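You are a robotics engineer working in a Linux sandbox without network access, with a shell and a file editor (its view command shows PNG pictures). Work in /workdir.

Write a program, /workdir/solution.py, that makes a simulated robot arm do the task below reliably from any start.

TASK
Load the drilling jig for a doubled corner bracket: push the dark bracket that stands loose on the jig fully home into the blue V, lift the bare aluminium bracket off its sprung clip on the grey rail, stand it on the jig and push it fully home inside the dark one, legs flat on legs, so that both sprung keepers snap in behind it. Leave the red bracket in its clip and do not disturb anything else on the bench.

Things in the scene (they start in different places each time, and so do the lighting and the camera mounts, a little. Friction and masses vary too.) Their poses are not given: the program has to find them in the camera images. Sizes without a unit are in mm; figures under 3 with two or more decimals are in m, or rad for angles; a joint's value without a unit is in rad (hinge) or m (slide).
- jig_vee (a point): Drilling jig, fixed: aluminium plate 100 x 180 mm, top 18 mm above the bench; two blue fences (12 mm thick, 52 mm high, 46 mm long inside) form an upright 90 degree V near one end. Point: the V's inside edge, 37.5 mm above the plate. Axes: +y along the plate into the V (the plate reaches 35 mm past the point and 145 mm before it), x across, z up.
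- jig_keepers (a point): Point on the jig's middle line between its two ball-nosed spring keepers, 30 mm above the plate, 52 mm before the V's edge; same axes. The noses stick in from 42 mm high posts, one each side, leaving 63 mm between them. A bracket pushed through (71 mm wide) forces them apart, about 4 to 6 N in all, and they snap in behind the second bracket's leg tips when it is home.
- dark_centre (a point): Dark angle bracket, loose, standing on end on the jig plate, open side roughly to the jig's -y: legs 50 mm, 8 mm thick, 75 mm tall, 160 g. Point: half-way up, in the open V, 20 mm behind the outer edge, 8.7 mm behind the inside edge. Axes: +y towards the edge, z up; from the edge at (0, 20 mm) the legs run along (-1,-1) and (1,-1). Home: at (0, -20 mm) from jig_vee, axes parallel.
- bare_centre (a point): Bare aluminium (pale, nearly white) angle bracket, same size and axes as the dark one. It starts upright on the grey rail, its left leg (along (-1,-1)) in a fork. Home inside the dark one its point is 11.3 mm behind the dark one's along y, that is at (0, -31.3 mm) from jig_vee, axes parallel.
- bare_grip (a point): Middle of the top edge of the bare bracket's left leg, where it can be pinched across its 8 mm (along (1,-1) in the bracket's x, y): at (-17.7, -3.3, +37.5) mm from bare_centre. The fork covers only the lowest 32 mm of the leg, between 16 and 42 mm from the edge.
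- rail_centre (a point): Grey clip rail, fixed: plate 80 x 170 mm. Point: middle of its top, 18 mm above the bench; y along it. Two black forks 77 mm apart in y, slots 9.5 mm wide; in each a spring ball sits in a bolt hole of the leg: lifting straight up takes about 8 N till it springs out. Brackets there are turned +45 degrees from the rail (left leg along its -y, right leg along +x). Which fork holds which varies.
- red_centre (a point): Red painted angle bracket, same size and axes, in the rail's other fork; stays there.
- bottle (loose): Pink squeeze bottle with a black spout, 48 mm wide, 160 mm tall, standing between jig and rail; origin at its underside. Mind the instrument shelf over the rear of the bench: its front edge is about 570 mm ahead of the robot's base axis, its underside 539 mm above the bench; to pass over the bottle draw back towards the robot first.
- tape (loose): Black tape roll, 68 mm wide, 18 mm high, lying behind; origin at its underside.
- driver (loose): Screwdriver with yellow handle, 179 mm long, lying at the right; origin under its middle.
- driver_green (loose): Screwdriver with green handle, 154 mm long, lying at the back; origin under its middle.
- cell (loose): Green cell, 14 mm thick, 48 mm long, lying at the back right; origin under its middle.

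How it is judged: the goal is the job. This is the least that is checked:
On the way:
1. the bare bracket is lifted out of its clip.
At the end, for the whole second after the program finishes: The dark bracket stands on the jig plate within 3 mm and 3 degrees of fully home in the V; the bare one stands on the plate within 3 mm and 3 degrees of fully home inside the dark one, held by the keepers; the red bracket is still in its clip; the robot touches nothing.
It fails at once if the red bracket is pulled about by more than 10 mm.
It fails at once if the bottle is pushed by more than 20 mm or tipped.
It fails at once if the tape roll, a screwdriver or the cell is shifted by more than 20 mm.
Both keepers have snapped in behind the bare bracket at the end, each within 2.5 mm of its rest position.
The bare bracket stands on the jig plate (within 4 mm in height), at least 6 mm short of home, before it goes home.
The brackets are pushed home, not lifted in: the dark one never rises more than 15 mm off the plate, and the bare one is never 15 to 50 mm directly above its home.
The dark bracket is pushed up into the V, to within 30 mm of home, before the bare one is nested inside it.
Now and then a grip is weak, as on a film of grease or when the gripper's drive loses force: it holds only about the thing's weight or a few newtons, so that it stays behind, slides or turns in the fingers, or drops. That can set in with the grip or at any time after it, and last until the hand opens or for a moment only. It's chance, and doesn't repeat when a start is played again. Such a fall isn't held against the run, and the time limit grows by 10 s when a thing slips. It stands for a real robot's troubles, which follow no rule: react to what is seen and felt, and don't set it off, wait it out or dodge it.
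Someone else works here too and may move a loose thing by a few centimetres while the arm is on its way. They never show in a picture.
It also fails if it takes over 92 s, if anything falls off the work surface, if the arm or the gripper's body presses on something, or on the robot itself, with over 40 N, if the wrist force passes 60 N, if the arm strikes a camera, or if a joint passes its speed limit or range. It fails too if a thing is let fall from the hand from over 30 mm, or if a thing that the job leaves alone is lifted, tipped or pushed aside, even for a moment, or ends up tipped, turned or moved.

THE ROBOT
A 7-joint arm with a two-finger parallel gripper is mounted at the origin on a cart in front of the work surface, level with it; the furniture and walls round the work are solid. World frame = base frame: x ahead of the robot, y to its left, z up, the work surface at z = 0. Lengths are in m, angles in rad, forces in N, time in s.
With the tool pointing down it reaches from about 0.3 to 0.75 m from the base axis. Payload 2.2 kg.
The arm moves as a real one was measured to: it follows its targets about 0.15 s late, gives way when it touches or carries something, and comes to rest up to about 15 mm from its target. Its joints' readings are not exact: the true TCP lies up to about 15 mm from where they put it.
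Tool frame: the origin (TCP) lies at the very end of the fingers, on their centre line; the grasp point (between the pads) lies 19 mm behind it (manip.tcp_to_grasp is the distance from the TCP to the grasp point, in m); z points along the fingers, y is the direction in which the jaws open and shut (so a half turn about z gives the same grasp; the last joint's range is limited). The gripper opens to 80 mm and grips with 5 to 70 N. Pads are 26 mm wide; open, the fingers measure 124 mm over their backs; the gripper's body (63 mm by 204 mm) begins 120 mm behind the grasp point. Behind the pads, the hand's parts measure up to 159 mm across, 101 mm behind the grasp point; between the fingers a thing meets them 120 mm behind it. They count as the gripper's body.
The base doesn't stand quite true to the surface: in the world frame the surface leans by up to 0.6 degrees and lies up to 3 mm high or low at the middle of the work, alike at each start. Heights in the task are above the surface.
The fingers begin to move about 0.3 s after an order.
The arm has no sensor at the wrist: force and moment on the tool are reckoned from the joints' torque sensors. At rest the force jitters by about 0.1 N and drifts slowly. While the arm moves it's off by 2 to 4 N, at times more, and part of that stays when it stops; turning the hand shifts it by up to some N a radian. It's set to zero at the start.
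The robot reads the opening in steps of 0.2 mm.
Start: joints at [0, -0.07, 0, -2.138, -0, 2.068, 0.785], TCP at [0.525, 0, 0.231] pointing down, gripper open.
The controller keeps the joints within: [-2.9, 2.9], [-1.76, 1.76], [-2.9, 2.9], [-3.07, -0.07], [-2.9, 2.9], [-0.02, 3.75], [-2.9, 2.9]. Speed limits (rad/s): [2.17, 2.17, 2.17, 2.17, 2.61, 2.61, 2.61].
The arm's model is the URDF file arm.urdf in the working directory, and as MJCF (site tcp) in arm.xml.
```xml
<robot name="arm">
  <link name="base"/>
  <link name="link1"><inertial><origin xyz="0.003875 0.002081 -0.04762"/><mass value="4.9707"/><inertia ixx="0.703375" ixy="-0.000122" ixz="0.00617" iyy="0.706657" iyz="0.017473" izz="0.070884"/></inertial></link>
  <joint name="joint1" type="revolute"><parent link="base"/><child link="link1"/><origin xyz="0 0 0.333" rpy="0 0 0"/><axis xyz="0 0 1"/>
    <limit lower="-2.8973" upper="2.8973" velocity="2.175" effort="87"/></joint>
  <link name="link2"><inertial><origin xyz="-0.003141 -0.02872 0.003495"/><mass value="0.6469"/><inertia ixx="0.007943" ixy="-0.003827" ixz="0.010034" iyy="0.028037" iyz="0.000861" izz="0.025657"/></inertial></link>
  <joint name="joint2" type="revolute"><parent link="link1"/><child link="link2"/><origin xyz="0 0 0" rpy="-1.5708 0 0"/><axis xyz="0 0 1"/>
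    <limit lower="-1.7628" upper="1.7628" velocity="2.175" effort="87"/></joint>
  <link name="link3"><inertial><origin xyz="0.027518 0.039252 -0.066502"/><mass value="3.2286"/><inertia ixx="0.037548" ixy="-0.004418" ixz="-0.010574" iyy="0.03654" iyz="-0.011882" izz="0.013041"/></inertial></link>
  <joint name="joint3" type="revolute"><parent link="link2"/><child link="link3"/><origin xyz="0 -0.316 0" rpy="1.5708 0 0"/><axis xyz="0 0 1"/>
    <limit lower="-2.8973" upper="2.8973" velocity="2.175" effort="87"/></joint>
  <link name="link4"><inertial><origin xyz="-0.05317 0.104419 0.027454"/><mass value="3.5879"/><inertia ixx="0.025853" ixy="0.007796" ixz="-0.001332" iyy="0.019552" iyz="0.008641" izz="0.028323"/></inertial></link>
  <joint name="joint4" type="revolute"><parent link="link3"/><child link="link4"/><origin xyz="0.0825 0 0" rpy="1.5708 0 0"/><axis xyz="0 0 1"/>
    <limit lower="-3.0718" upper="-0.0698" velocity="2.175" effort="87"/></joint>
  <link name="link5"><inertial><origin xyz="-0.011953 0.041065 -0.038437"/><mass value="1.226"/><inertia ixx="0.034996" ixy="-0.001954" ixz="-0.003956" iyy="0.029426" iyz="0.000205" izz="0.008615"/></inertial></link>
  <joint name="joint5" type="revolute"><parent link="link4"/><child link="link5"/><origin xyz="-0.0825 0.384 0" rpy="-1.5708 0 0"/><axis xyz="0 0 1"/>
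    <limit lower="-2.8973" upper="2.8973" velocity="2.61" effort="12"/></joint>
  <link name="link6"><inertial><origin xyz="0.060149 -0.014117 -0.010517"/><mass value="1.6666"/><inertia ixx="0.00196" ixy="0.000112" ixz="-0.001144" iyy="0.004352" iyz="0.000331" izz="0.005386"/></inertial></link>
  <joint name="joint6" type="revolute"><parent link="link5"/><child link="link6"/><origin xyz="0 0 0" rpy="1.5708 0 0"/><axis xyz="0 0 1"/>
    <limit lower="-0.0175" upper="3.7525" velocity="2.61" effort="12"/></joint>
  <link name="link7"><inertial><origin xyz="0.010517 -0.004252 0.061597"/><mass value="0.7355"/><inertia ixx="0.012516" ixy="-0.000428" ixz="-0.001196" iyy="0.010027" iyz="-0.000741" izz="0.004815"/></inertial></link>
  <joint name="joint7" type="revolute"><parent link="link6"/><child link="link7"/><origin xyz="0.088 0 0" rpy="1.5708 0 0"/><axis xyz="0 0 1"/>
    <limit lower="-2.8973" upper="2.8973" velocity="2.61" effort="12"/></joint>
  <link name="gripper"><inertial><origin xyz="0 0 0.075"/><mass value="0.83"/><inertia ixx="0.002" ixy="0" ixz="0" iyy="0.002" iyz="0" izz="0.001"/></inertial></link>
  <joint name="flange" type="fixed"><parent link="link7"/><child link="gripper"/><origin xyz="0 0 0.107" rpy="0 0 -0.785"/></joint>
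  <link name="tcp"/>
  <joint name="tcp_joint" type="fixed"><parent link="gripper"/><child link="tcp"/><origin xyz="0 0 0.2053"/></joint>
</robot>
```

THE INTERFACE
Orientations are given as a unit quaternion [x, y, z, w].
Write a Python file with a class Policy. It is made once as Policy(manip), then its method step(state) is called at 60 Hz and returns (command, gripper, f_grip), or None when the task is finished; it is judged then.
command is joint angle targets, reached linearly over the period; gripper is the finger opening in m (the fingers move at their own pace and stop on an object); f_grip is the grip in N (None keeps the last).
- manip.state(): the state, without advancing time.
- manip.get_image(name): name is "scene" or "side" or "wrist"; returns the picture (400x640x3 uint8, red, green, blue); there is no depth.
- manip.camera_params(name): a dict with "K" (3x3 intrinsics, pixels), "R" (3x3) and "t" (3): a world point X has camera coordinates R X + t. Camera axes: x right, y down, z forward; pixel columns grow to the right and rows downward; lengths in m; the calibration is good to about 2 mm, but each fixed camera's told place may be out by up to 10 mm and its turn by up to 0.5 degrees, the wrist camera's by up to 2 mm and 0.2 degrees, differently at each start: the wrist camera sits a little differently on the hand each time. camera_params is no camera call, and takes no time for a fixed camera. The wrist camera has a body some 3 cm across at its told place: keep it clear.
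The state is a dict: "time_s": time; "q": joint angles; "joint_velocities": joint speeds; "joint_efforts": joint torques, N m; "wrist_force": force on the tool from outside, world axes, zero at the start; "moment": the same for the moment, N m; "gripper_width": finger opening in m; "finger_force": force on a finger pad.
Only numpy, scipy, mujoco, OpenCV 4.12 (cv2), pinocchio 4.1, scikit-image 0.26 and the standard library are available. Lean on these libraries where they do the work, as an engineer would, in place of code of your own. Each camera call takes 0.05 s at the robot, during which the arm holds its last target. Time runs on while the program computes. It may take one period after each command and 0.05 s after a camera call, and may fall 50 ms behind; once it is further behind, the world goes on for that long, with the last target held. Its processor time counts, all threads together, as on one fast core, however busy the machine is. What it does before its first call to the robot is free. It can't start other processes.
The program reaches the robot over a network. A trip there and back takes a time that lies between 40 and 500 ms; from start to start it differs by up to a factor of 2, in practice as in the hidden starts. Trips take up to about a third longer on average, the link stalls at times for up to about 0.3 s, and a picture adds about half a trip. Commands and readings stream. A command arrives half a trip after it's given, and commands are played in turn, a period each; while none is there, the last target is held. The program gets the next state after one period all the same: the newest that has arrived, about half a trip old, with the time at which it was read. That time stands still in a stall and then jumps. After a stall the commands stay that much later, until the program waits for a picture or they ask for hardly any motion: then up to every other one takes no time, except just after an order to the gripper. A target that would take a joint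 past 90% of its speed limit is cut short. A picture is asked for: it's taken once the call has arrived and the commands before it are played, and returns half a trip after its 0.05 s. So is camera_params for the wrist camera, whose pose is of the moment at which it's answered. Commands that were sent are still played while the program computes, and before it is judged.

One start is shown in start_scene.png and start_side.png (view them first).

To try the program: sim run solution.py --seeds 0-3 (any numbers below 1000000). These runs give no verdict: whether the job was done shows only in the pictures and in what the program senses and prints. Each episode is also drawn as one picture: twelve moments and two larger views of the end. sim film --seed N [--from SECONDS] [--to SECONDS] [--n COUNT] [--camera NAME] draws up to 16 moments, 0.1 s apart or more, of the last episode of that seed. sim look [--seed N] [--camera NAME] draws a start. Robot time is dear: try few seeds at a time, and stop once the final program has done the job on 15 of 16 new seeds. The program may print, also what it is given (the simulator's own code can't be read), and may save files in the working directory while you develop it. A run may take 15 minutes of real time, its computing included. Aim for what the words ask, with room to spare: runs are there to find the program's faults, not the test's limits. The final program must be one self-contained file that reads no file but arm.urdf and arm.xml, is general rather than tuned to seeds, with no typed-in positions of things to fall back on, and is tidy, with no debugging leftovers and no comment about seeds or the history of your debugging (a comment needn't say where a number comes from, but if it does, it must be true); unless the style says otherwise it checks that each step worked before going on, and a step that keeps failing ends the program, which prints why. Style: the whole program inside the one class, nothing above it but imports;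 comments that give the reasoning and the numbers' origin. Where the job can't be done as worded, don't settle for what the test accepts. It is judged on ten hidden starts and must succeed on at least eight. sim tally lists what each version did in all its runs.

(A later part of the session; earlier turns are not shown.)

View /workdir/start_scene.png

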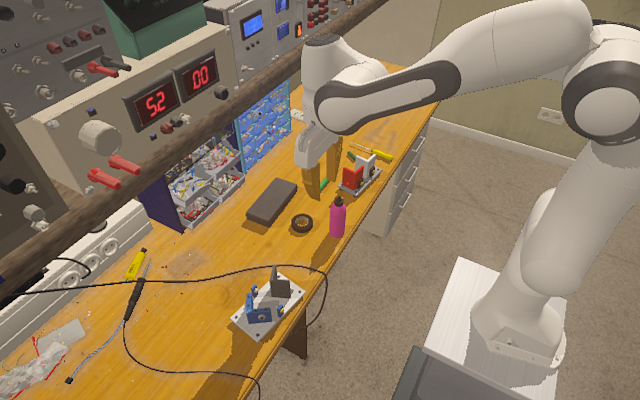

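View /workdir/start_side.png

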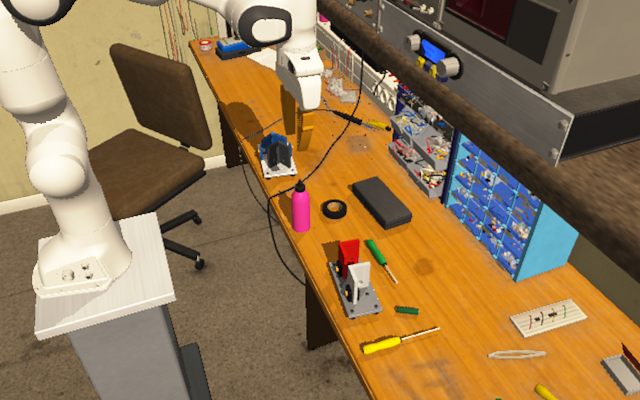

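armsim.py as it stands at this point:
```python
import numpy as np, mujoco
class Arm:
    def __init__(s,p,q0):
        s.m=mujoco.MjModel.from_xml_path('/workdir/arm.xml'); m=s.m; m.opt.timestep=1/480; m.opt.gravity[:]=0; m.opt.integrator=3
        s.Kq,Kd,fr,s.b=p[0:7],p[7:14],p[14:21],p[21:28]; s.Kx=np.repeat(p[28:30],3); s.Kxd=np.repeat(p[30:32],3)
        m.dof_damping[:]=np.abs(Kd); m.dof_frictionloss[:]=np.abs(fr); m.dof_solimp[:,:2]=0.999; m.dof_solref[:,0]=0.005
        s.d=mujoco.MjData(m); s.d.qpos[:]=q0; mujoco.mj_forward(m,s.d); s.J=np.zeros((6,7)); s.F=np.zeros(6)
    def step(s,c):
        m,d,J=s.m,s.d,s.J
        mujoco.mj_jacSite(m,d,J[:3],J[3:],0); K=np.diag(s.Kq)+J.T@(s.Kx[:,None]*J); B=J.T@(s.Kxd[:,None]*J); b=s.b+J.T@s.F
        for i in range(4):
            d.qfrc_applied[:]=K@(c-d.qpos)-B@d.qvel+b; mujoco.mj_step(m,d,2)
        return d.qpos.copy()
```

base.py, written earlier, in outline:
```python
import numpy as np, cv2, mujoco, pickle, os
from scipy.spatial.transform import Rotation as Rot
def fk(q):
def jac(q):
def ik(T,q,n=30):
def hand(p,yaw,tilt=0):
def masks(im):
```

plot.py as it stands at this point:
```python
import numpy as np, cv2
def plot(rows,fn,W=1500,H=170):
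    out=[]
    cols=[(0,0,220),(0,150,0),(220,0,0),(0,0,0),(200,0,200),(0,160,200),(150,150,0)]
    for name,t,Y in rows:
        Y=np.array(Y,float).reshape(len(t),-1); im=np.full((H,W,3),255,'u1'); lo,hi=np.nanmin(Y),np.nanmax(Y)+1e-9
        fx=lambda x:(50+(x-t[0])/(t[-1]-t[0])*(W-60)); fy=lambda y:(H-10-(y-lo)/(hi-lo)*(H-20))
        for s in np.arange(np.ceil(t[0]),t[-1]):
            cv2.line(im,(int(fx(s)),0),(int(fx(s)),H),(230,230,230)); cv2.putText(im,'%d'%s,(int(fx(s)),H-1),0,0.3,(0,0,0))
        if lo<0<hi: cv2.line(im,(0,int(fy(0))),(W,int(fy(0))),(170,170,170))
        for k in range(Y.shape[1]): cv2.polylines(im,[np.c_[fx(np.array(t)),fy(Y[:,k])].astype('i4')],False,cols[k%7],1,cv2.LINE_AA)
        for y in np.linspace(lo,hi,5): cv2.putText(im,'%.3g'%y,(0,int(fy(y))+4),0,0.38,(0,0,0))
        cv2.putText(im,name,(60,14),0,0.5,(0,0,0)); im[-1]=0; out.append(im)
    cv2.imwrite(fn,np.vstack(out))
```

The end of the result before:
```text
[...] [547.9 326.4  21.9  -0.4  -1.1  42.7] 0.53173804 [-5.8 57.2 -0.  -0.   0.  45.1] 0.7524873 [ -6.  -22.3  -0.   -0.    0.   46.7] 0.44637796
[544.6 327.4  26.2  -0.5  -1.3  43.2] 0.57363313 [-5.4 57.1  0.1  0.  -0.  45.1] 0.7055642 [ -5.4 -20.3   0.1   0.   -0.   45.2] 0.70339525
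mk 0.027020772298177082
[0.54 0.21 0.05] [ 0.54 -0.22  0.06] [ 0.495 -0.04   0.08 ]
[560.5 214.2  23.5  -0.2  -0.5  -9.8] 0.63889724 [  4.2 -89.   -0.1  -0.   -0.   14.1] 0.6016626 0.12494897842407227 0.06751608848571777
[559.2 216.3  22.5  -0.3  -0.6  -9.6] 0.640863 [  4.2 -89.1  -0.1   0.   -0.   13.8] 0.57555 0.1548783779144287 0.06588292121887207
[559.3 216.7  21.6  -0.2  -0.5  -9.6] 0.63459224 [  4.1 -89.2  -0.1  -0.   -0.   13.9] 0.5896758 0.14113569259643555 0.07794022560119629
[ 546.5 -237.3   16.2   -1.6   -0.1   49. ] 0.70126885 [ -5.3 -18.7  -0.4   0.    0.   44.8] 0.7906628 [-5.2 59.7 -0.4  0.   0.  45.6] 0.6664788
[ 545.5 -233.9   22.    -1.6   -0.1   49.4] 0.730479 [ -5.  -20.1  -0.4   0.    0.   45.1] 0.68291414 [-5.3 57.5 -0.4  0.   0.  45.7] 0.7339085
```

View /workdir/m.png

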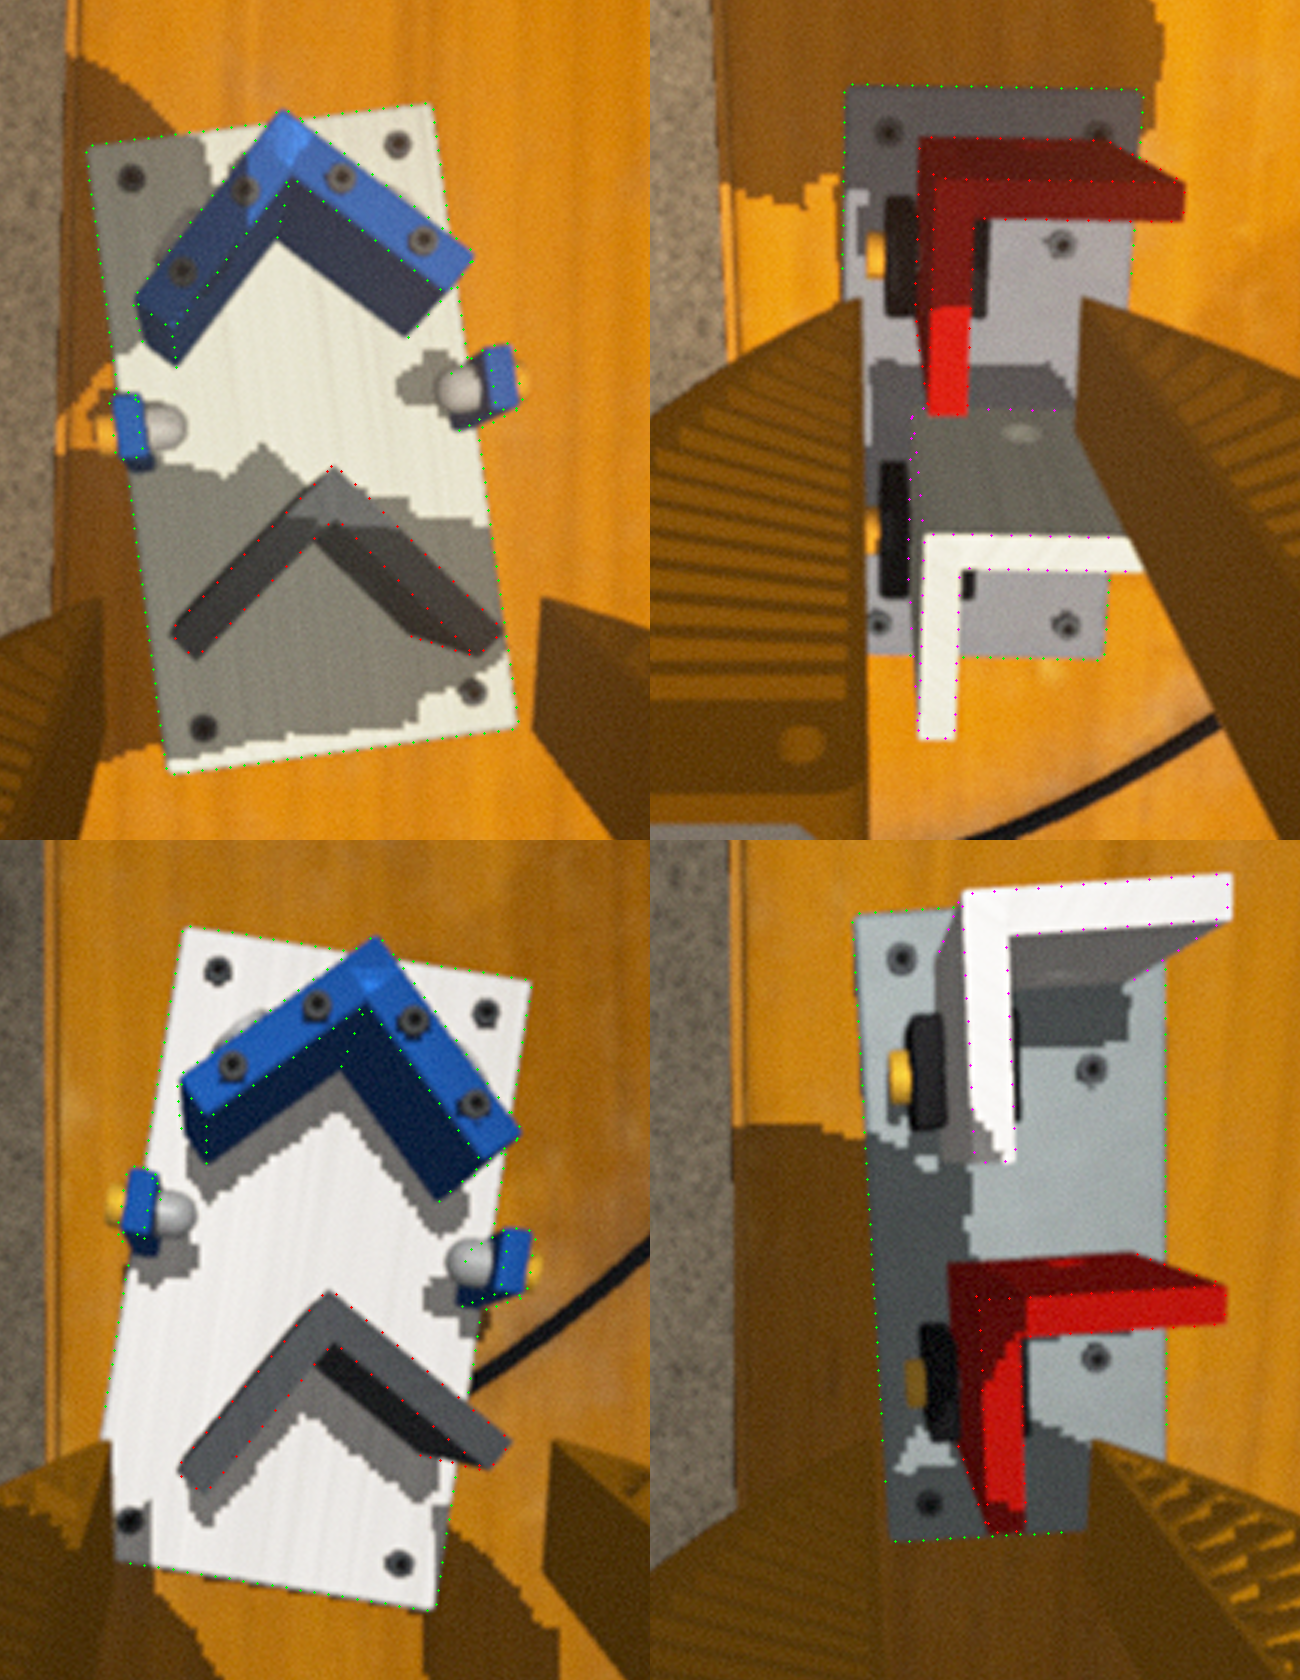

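```bash
cd /workdir; cat > part_head.py <<'E'
import collections
import os

import cv2
import mujoco
import numpy as np
from scipy.spatial.transform import Rotation


class Policy:
    """Loads the drilling jig: pushes the dark bracket home, fetches the bare one and nests it.

    The job is one generator, advanced once a period by step(). Poses are 4 x 4 matrices in the
    world as the joint readings see it. That is up to 15 mm from the truth, so each contact is aimed
    from a wrist picture taken just before, in which the same error cancels. The frames of the jig,
    the rail and the brackets have the task's axes, with z = 0 on the plate or at the bracket's foot.
    """

    class Failed(Exception):
        """A step did not work, and trying again will not help."""

    DT = 1 / 60
    BLUE, RED, PINK, GREY, DARK, PALE = range(6)

    # From the task's description.
    SHELF_X = 0.57
    PLATE = 0.018
    HEIGHT = 0.075
    INSIDE = 0.0087                     # a bracket's inside edge, ahead of its origin
    DARK_HOME, BARE_HOME = -0.020, -0.0313
    GRIP_XY = (-0.0177, -0.0033)

    # Measured in wrist pictures.
    FINGER = ((0, 0.002), (0.038, 0.022), (0.075, 0.038), (0.12, 0.04))  # (from the tip, thickness)
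    FORKS = ((-0.0053, 0.0573), (-0.0053, -0.0197))                      # brackets' origins on the rail
    EDGE = 0.2                          # slope, in root grey levels a pixel, that counts as half an edge

    # The arm as a spring with friction, fitted to logged motions.
    JOINT_STIFFNESS = np.array([47.1, 75.7, 37.3, 22.6, 76.5, 42.9, 27.6])
    JOINT_DAMPING = np.array([6.1, 9.5, 6.2, 5.8, 5.9, 3.7, 2.8])
    JOINT_FRICTION = np.array([0.88, 1.69, 0.77, 0.53, 2.13, 1.54, 0.70])
    JOINT_BIAS = np.array([-0.45, 0.92, -0.67, -0.47, -0.12, -0.02, 0.03])
    TOOL_STIFFNESS = np.repeat([529.0, 16.8], 3)
    TOOL_DAMPING = np.repeat([20.9, 2.4], 3)

    # The wrist's top is about 395 mm above the TCP: 105 mm above the plates it clears the shelf by
    # 20 mm, and the fingertips clear the brackets by 30 mm.
    CRUISE = 0.105
    GRIP_DEPTH = 0.030                  # leaves 13 mm between the fingertips and the fork
    GRIP_FORCE = 60.0
    LOOK_LEAN = np.radians(14)          # cancels the camera's slant, so that it looks straight down
    PUSH_LEAN = np.radians(30)          # just over the fingers' 28 degree taper: the tips touch first
    PUSH_HEIGHT = 0.027                 # just under the keepers, so their drag cannot tip the bracket over
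    STAND_Y = -0.080                    # the outer finger clears the dark bracket by 10 mm here
    GOOD_MATCH = 0.33

    # How far a fit's six freedoms may be out: anything, sliding on a plate, and a fresh look at a fixture.
    ANY = (0.01, 0.01, 0.01, 0.02, 0.02, 0.1)
    SLIDING = (0.005, 0.005, 0, 0, 0, 0.1)

    def __init__(self, manip):
        cv2.setNumThreads(1)
        self.manip = manip
        self.arm = mujoco.MjModel.from_xml_path("arm.xml")
        self.arm_data = mujoco.MjData(self.arm)
        self.dark, self.bare, self.red = (self.vee(0.02, 0.05, 0.008, self.HEIGHT, colour)
                                          for colour in (self.DARK, self.PALE, self.RED))
        self.jig_model = self.joined(
            self.block(-0.05, 0.05, -0.145, 0.035, -self.PLATE, 0, self.GREY, foot=False),
            self.vee(0.012 * 2 ** 0.5, 0.058, 0.012, 0.052, self.BLUE),
            *(self.block(x - 0.003, x + 0.003, -0.060, -0.044, 0, 0.042, self.BLUE) for x in (-0.049, 0.049)))
        self.rail_model = self.block(-0.04, 0.04, -0.085, 0.085, -self.PLATE, 0, self.GREY, foot=False)
        self.forks = [self.pose([x, y, 0], np.pi / 4) for x, y in self.FORKS]

        self.state = manip.state()
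        self.q_ref = np.array(self.state["q"])
        self.ref = self.fk(self.q_ref)
        self.history = collections.deque([self.q_ref] * 40, 40)
        self.drag, self.lead, self.trim = np.zeros(7), np.zeros(7), np.zeros(7)
        self.trimming, self.lag = True, 10
        self.opening = 0.08
        self.job = self.run()

    def step(self, state):
        self.state = state
        try:
            next(self.job)
        except StopIteration:
            return None
        return self.command(), self.opening, self.GRIP_FORCE

    def say(self, text):
        print(f"{self.state['time_s']:5.1f} s  {text}")

E
cat > part_motion.py <<'E'

    # ------------------------------------------------------------------ motion

    def fk(self, q):
        self.arm_data.qpos[:] = q
        mujoco.mj_kinematics(self.arm, self.arm_data)
        return self.pose(self.arm_data.site_xpos[0], rotation=self.arm_data.site_xmat[0].reshape(3, 3))

    def jacobian(self):
        """At the joints last given to fk()."""
        J = np.zeros((6, 7))
        mujoco.mj_comPos(self.arm, self.arm_data)
        mujoco.mj_jacSite(self.arm, self.arm_data, J[:3], J[3:], 0)
        return J

    @staticmethod
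    def gap(start, goal):
        """Shift and rotation vector, in world axes, from one pose to another."""
        return np.r_[goal[:3, 3] - start[:3, 3], Rotation.from_matrix(goal[:3, :3] @ start[:3, :3].T).as_rotvec()]

    def hand(self):
        return self.fk(self.state["q"])

    def command(self):
        """Joint targets that put the soft, sticky arm on the reference pose."""
        error, J = self.gap(self.fk(self.q_ref), self.ref), self.jacobian()
        # Joint 3 is made dear, which keeps the elbow up and away from the shelf.
        ease = np.array([1, 1, 0.02, 1, 1, 1, 1])[:, None] * J.T
        dq = ease @ np.linalg.solve(J @ ease + 1e-5 * np.eye(6), error)
        self.q_ref = self.q_ref + dq
        self.history.append(self.q_ref)
        # Lead the reference by what friction and damping will hold the arm back.
        self.drag = np.clip(self.drag + dq / 0.002, -1, 1)
        stiffness = np.diag(self.JOINT_STIFFNESS) + J.T @ (self.TOOL_STIFFNESS[:, None] * J)
        damping = np.diag(self.JOINT_DAMPING) + J.T @ (self.TOOL_DAMPING[:, None] * J)
        torque = 0.9 * self.JOINT_FRICTION * self.drag - self.JOINT_BIAS + 0.7 * damping @ dq / self.DT
        self.lead += 0.3 * (np.linalg.solve(stiffness, torque) - self.lead)
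        # Integrate the rest, but only at low speed, where the link's unsteady delay does not matter.
        if self.trimming and np.abs(self.q_ref - self.history[-self.lag - 10]).max() < 0.04:
            self.trim = np.clip(self.trim + 2.0 * self.DT * (self.history[-self.lag] - self.state["q"]), -0.04, 0.04)
        return self.q_ref + self.lead + self.trim

    def wait(self, seconds):
        for _ in range(round(seconds / self.DT)):
            yield

    def move(self, *goals, speed=0.22, stop=None, bump=25.0):
        """Follow straight legs through the goals, rounding the corners; True if it got to the end.

        It ends early once stop() is true. A force 'bump' N off the one at the start is a collision.
        """
        start, force = self.ref, self.state["wrist_force"]
        legs = np.array([self.gap(a, b) for a, b in zip((start, *goals), goals)])
        way, turn = np.linalg.norm(legs[:, :3], axis=1), np.linalg.norm(legs[:, 3:], axis=1)
        # Smooth steps peak at 1.5 times their mean speed; the roots bound the acceleration.
        spans = np.max([1.5 * way / speed, 1.5 * turn / 1.3, np.sqrt(6 * way / 0.7), np.sqrt(6 * turn / 4), 0.1 + 0 * way], 0)
        begins = np.r_[0, np.cumsum(spans[:-1] - 0.35 * np.minimum(spans[:-1], spans[1:]))]
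        for t in np.arange(self.DT, begins[-1] + spans[-1] + self.DT, self.DT):
            if stop is not None and stop():
                return False
            if np.linalg.norm(self.state["wrist_force"] - force) > bump:
                self.ref = self.hand()
                raise self.Failed("the hand ran into something")
            u = np.clip((t - begins) / spans, 0, 1)
            done = legs * (u * u * (3 - 2 * u))[:, None]
            rotation = start[:3, :3]
            for part in done:
                rotation = cv2.Rodrigues(part[3:])[0] @ rotation
            self.ref = self.pose(start[:3, 3] + done[:, :3].sum(0), rotation=rotation)
            yield
        return True

    def settle(self, within=None, patience=1.2):
        """Wait until the arm stands still and, if asked, until it is that near the reference."""
        yield from self.wait(self.lag * self.DT)
        for _ in range(round(patience / self.DT)):
            miss = self.gap(self.hand(), self.ref)
            near = within is None or np.linalg.norm(miss[:3]) + 0.05 * np.linalg.norm(miss[3:]) < within
            if near and np.abs(self.state["joint_velocities"]).max() < 0.015:
                return
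            yield

    def set_opening(self, opening):
        """Order the fingers and wait until they have stopped; they start 0.3 s late."""
        self.opening, widths = opening, collections.deque(maxlen=8)
        for i in range(150):
            widths.append(self.state["gripper_width"])
            there = abs(widths[-1] - opening) < 0.002
            if (there or i > self.lag + 45 or self.state["finger_force"] > 10 and opening == 0) and np.ptp(widths) < 3e-4:
                return
            yield

    def pushes_back(self, direction, limit):
        """A test for move(): has the force against this direction grown by 'limit' N from now?"""
        zero = self.state["wrist_force"]
        return lambda: (zero - self.state["wrist_force"]) @ direction > limit

    def down(self, xyz, yaw, lean=0.0):
        """Hand pointing down, its camera towards 'yaw' and its fingertips leading that way by 'lean'."""
        return self.pose(xyz, rotation=Rotation.from_euler("ZYX", [yaw, -lean, np.pi]).as_matrix())

    @staticmethod
    def at(T, x=None, y=None, z=None):
        """T with some of its world coordinates replaced."""
        T = T.copy()
        for i, value in enumerate((x, y, z)):
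            if value is not None:
                T[i, 3] = value
        return T
E
cat > part_task.py <<'E'

    # ------------------------------------------------------------------ looking

    def fixed_view(self, name):
        image, told = self.manip.get_image(name), self.manip.camera_params(name)
        return self.make_view(image, told["K"], np.linalg.inv(self.pose(told["t"], rotation=told["R"])))

    def look(self):
        """A wrist picture from the arm at rest."""
        yield from self.settle()
        image = self.manip.get_image("wrist")
        self.state = self.manip.state()
        hand = self.hand()
        return self.make_view(image, self.K, hand @ self.mount, hand, self.state["gripper_width"])

    def survey(self):
        """Find jig, rail and bottle roughly by their colours, and time the link."""
        views = [self.fixed_view("scene"), self.fixed_view("side")]
        before = self.manip.state()["time_s"]
        told = self.manip.camera_params("wrist")
        self.state = self.manip.state()
        # The arm shows a command one trip later, plus some 0.12 s that the lead does not make up for.
        self.lag = int(np.clip((self.state["time_s"] - before + 0.12) / self.DT, 10, 28))
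        self.K = told["K"]
        self.mount = np.linalg.inv(self.pose(told["t"], rotation=told["R"]) @ self.hand())
        views.append((yield from self.look()))
        self.vee_spot, self.red_spot = self.spot(views, self.BLUE, 0.05), self.spot(views, self.RED, 0.06)
        self.bottle = self.spot(views, self.PINK, 0.08)
        if self.vee_spot is None or self.red_spot is None or self.bottle is None:
            raise self.Failed("cannot find the blue V, the red bracket and the bottle")

    def boxes(self, model, T):
        return [(T @ B, half) for B, half in model["boxes"]]

    def refit(self, view, model, T, what, others=()):
        """A fixture's pose in a new picture; it seems to shift by millimetres as the arm's errors change."""
        T, match = self.search(view, model, self.turned(T, 1.5, 1.5), self.grid(0.012, 0.012, 0.008), self.ANY, others, tries=2)
        if match < self.GOOD_MATCH:
            raise self.Failed(f"lost sight of the {what}")
        return T

    def on_jig(self, view, model, near=None):
        """Refit the jig and find a bracket standing on it: its pose in the jig's frame, or None."""
        self.jig = self.refit(view, self.jig_model, self.jig, "jig", self.boxes(model, self.jig @ near) if near is not None else ())
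        others = self.boxes(self.jig_model, self.jig)
        T, match = self.search(view, model, self.turned(self.jig @ self.pose([0, -0.078, 0]), 60, 3),
                               self.grid(0.036, 0.062) @ self.jig[:3, :3].T, self.SLIDING, others)
        self.say(f"match {match:.2f}")
        return np.linalg.inv(self.jig) @ T if match > self.GOOD_MATCH else None

    # ------------------------------------------------------------------ pushing

    def bottle_gap(self, hand):
        """Distance between the bottle and the hand's body, the part that comes nearest when it leans."""
        axis = np.c_[np.tile(self.bottle[:2], (2, 1)), self.jig[2, 3] - self.PLATE + np.array([0.11, 0.15])]
        outside = np.abs(self.apply(np.linalg.inv(hand), axis) - [0, 0, -0.189]) - [0.032, 0.102, 0.05]
        return np.min(np.linalg.norm(outside.clip(0), axis=1) - [0.024, 0.012])

    def pusher(self, bracket, ahead=0.0):
        """Hand pose with the shut fingertips in the corner of a bracket at this pose on the jig."""
        tip = self.jig @ bracket @ self.pose([0, self.INSIDE - 0.003 + ahead, self.PUSH_HEIGHT])
        for lean in np.linspace(self.PUSH_LEAN, 0, 11):
            hand = tip @ self.down([0, 0, 0], np.pi / 2, lean) @ self.pose([-0.013, 0, 0])
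            if self.bottle_gap(hand) > 0.02:
                return hand
        raise self.Failed("the bottle is in the way of the push")

    def over(self, bracket):
        """Hand pose at cruising height from which a bracket on the jig shows in front of the fingers."""
        return self.jig @ self.down([bracket[0, 3], bracket[1, 3] - 0.025, self.CRUISE], np.pi / 2, self.LOOK_LEAN)

    def is_home(self, bracket, home):
        return np.linalg.norm(bracket[:2, 3] - [0, home]) < 0.0015 and self.angle(bracket) < np.radians(2)

    def describe(self, bracket, home):
        return (f"{1000 * bracket[0, 3]:+.1f} mm across, {1000 * (home - bracket[1, 3]):.1f} mm short of home, "
                f"turned {np.degrees(self.heading(bracket)):+.1f} degrees")

    def shove(self, bracket, home, force):
        """Push a bracket onto the middle line, through the keepers and home, then let go of it."""
        forward, end = self.jig[:3, 1], self.pose([0, home, 0])
        seated = self.pushes_back(forward, force)
        # The keepers first touch a bracket whose origin is 43 mm before the V's edge.
        gate = self.pose([0, max(-0.052, bracket[1, 3]), 0])
        legs = [self.pusher(bracket), self.pusher(gate)] if bracket[1, 3] < -0.056 else [self.pusher(bracket)]
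        yield from self.move(*legs, speed=0.05, stop=seated)
        self.trimming = False
        yield from self.move(self.pusher(end), speed=0.05, stop=seated)
        # The arm gives about a millimetre a newton, so the reference must go well past home.
        yield from self.move(self.pusher(end, 0.035), speed=0.03, stop=seated, bump=40)
        yield from self.wait(0.3)
        reached = self.hand()
        self.say(f"pushed to {self.gap(self.pusher(end), reached).round(4)} ref {self.gap(reached, self.ref).round(4)}")
        yield from self.move(self.pose(-0.016 * forward) @ reached, speed=0.08, bump=45)
        self.trimming = True

    def push_home(self, model, name, home, bracket):
        """From above the jig, push the bracket last seen at 'bracket' home; end above the jig again."""
        self.opening, force = 0.0, 13.0
        for _ in range(4):
            yield from self.move(self.over(bracket))
            bracket = self.on_jig((yield from self.look()), model, bracket)
            if bracket is None:
                raise self.Failed(f"the {name} bracket does not stand on the jig")
            self.say(f"{name} bracket: {self.describe(bracket, home)}")
            if self.is_home(bracket, home):
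                return
            yield from self.set_opening(0.0)
            start = self.pusher(bracket, -0.014)
            above = self.at(start, z=self.jig[2, 3] + self.HEIGHT + 0.015)
            if (yield from self.move(above, start, speed=0.12, stop=self.pushes_back([0, 0, -1], 9))):
                # Someone may have moved it meanwhile.
                seen = self.on_jig((yield from self.look()), model, bracket)
                if seen is not None and np.linalg.norm(seen[:2, 3] - bracket[:2, 3]) < 0.008:
                    yield from self.shove(seen, home, force)
                    seen = self.on_jig((yield from self.look()), model, self.pose([0, home, 0]))
                    force += 4
                bracket = bracket if seen is None else seen
            yield from self.move(self.at(self.ref, z=self.jig[2, 3] + self.CRUISE))
            self.say(f"{name} bracket: {self.describe(bracket, home)}")
            if self.is_home(bracket, home):
                return
        raise self.Failed(f"the {name} bracket will not go home")

    # ------------------------------------------------------------------ fetching

    def lane(self):
        """The x at which hand and bracket pass behind the bottle, the red bracket and the dark one."""
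        return max(self.bottle[0] + 0.095, self.red_spot[0] + 0.06, self.jig[0, 3] + 0.075)

    def cross(self, goal, stop=None):
        """Go to the goal by way of the lane. That keeps the hand low and what it holds over the bench."""
        x = self.lane()
        return (yield from self.move(self.at(self.ref, x=x), self.at(goal, x=x), goal, speed=0.3, stop=stop))

    def find_rail(self):
        """Cross to the rail, fit it and return the bare bracket's pose."""
        x, y, _ = self.red_spot
        yield from self.cross(self.down([x - 0.01, y - 0.045, self.jig[2, 3] + self.CRUISE], np.pi / 2))
        yield from self.set_opening(0.07)
        view = yield from self.look()
        red, _ = self.search(view, self.red, self.turned(self.pose([x, y - 0.01, self.jig[2, 3]], np.pi / 4), 28, 4),
                             self.grid(0.036, 0.036, 0.008), self.ANY)
        fits = []
        for reds, bares in (self.forks, self.forks[::-1]):
            model = self.joined(self.rail_model, self.placed(self.red, reds), self.placed(self.bare, bares))
            fits.append((*self.refine(view, model, red @ np.linalg.inv(reds), self.ANY), model, bares))
        self.say(f"rail {[f[1] for f in fits]}")
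        self.rail, match, self.loaded_rail, self.fork = max(fits, key=lambda fit: fit[1])
        if match < self.GOOD_MATCH:
            raise self.Failed("cannot make out the rail and its brackets")

    def gripper_on(self, bracket, depth):
        """Hand pose with the jaws across the left leg, the camera on the side of the bracket's edge."""
        return bracket @ self.down([*self.GRIP_XY, self.HEIGHT - depth], np.pi / 4)

    def holds(self):
        return 0.005 < self.state["gripper_width"] < 0.014

    def in_hand(self, view):
        """The held bracket's pose in the hand and its match. Between the pads it can slide and swing."""
        hand, middle = view["hand"], self.pose([0, 0, -self.GRIP_DEPTH / 2])
        nominal = np.linalg.inv(middle) @ np.linalg.inv(self.gripper_on(np.eye(4), self.GRIP_DEPTH))
        poses = [hand @ middle @ self.twist([0, 0, 0, 0, a, 0]) @ nominal for a in np.radians(np.arange(-45, 46, 3))]
        shifts = (self.grid(0.014, 0.018, pitch=0.002)[:, [0, 2, 1]] + [0, 0, 0.012]) @ hand[:3, :3].T
        T, match = self.search(view, self.bare, poses, shifts, (0.005, 0.0015, 0.005, 0.005, 0.1, 0.005), pivot=hand)
        self.say(f"in hand {match:.2f} {self.gap(self.gripper_on(T, self.GRIP_DEPTH), hand).round(4)} {self.state['gripper_width']} {self.state['finger_force']:.1f}")
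        return np.linalg.inv(hand) @ T, match

    def unclip(self):
        """Pinch the bare bracket and lift it out of its fork."""
        for _ in range(4):
            self.opening = 0.04
            yield from self.move(self.gripper_on(self.rail @ self.fork, -0.02))
            view = yield from self.look()
            self.rail = self.refit(view, self.loaded_rail, self.rail, "rail")
            grip = self.gripper_on(self.rail @ self.fork, self.GRIP_DEPTH)
            yield from self.set_opening(0.04)
            if (yield from self.move(grip, speed=0.1, stop=self.pushes_back([0, 0, -1], 9))):
                yield from self.settle(0.002)
                self.say(f"grip miss {self.gap(self.hand(), self.ref).round(4)}")
                self.trimming = False
                yield from self.set_opening(0.0)
                yield from self.move(self.pose(0.057 * self.rail[:3, 2]) @ grip, speed=0.07, bump=35)
                self.trimming = True
                view = yield from self.look()
                if self.holds():
                    self.held, match = self.in_hand(view)
                    if match > self.GOOD_MATCH:
                        return
                self.say("the bare bracket stayed behind")
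                yield from self.set_opening(0.04)
        raise self.Failed("the bare bracket will not come out of its clip")

    def stand_on_jig(self):
        """Carry the held bracket to the jig and stand it on the plate, short of the keepers."""
        def hand_for(y, z):
            return self.jig @ self.pose([0, y, z]) @ np.linalg.inv(self.held)

        yield from self.cross(hand_for(self.STAND_Y - 0.01, 0.057))
        view = yield from self.look()
        self.held, match = self.in_hand(view)
        if not self.holds() or match < self.GOOD_MATCH:
            raise self.Failed("dropped")
        loaded = self.joined(self.jig_model, self.placed(self.dark, self.pose([0, self.DARK_HOME, 0])))
        self.jig = self.refit(view, loaded, self.jig, "jig", self.boxes(self.bare, view["hand"] @ self.held))
        yield from self.move(hand_for(self.STAND_Y, 0.008), speed=0.1, stop=self.pushes_back([0, 0, -1], 9))
        yield from self.settle(0.003, 0.6)
        self.trimming = False
        landed = not (yield from self.move(hand_for(self.STAND_Y, -0.015), speed=0.025, stop=self.pushes_back([0, 0, -1], 4)))
        self.say(f"landed {landed} {self.gap(hand_for(self.STAND_Y, 0), self.hand()).round(4)}")
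        yield from self.move(hand_for(self.STAND_Y, -0.001))
        yield from self.set_opening(0.024)
        yield from self.move(self.at(self.ref, z=self.jig[2, 3] + self.CRUISE - 0.01), speed=0.12)
        self.trimming = True
        self.jig_model = loaded

    # ------------------------------------------------------------------ the job

    def find_jig(self):
        """Look at the jig from in front of the shelf, come down there, and return where the dark bracket is."""
        x, y, _ = self.vee_spot
        clear = self.SHELF_X - 0.09     # the wrist's radius is 45 mm
        yield from self.move(self.at(self.ref, x=clear), self.down([clear, y - 0.10, 0.21], np.pi / 2, self.LOOK_LEAN), speed=0.3)
        view = yield from self.look()
        self.jig, match = self.search(view, self.jig_model, self.turned(self.pose([x, y + 0.005, self.PLATE]), 30, 3),
                                      self.grid(0.036, 0.036, 0.016, 0.003), self.ANY)
        bracket = self.on_jig(view, self.dark) if match > self.GOOD_MATCH else None
        if bracket is None:
            raise self.Failed("cannot make out the jig with the dark bracket on it")
        self.opening = 0.0
        yield from self.move(self.at(self.over(bracket), x=clear), self.over(bracket))
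        return bracket

    def run(self):
        try:
            yield from self.survey()
            bracket = yield from self.find_jig()
            yield from self.push_home(self.dark, "dark", self.DARK_HOME, bracket)
            yield from self.find_rail()
            yield from self.unclip()
            yield from self.stand_on_jig()
            yield from self.push_home(self.bare, "bare", self.BARE_HOME, self.pose([0, self.STAND_Y, 0]))
            self.say("done: both brackets are home")
        except self.Failed as reason:
            self.say(f"giving up: {reason}")
        yield from self.settle()
E
cat > build.sh <<'E'
cat part_head.py part_vision.py part_motion.py part_task.py > solution.py
cat solution.py devtail.py > dev.py
E
cat > devtail.py <<'E'


import pickle, time as _t
Base=Policy
class Policy(Base):
    def __init__(s,m):
        s.log=[]; s.views=[]; s.texts=[]; s.fits=[]; super().__init__(m)
    def make_view(s,*a):
        s.views.append((s.state['time_s'],a)); return super().make_view(*a)
    def search(s,view,model,*a,**k):
        r=super().search(view,model,*a,**k); s.fits.append((len(s.views)-1,model,*r)); return r
    def say(s,t):
        s.texts.append((s.state['time_s'],t)); super().say(t)
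    def step(s,st):
        try: r=super().step(st)
        except Exception:
            import traceback; print(traceback.format_exc()); r=None
        if r is None:
            n='/workdir/d/run_%d.pkl'%(_t.time()*100%1e7); print(n)
            pickle.dump(dict(log=s.log,views=s.views,texts=s.texts,fits=s.fits,jig=getattr(s,'jig',None),bottle=s.bottle,lag=s.lag),open(n,'wb'))
        else: s.log.append((st,r[0].copy(),r[1],s.q_ref,s.ref))
        return r
E
sh build.sh
cat > ct.py <<'E'
import numpy as np, collections
from solution import Policy; from armsim import Arm; from base import Q0
from plot import plot
p=np.load('d/arm.npy'); rng=np.random.default_rng(0); p[14:21]*=rng.uniform(.8,1.2,7)
a=Arm(p,Q0)
def st(): return dict(q=a.d.qpos.copy(),joint_velocities=a.d.qvel.copy(),wrist_force=np.zeros(3),time_s=a.d.time)
class Mn: state=staticmethod(st)
s=Policy(Mn); s.lag=12
def job():
    for g in ([s.down([.48,.1,.21],1.57,.25)],[s.down([.48,.1,.12],1.57,.25),s.down([.55,.1,.12],1.57,.25)],[s.down([.55,.12,.04],1.57,.5)],[s.down([.55,.19,.04],1.57,.5)],[s.down([.55,.19,.12],1.57,.5)],[s.down([.62,.19,.12],1.57,.5),s.down([.62,-.2,.12],1.57),s.down([.54,-.2,.12],1.57)],[s.down([.54,-.2,.06],1.57)]):
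        yield from s.move(*g); yield from s.wait(1)
s.job=job(); Q=collections.deque([Q0]*10); L=[]
while (r:=s.step(st())):
    Q.append(r[0]); a.step(Q.popleft()); L.append((a.d.time,s.gap(s.fk(s.history[-s.lag]),s.hand()),s.ref[:3,3],a.d.qvel.copy()))
t=[l[0] for l in L]; e=np.array([l[1] for l in L])
plot([('pos',t,e[:,:3]*1e3),('rot',t,e[:,3:]*57),('ref',t,[l[2] for l in L]),('v',t,[l[3] for l in L])],'m.png')
E
python ct.py
```

View /workdir/m.png

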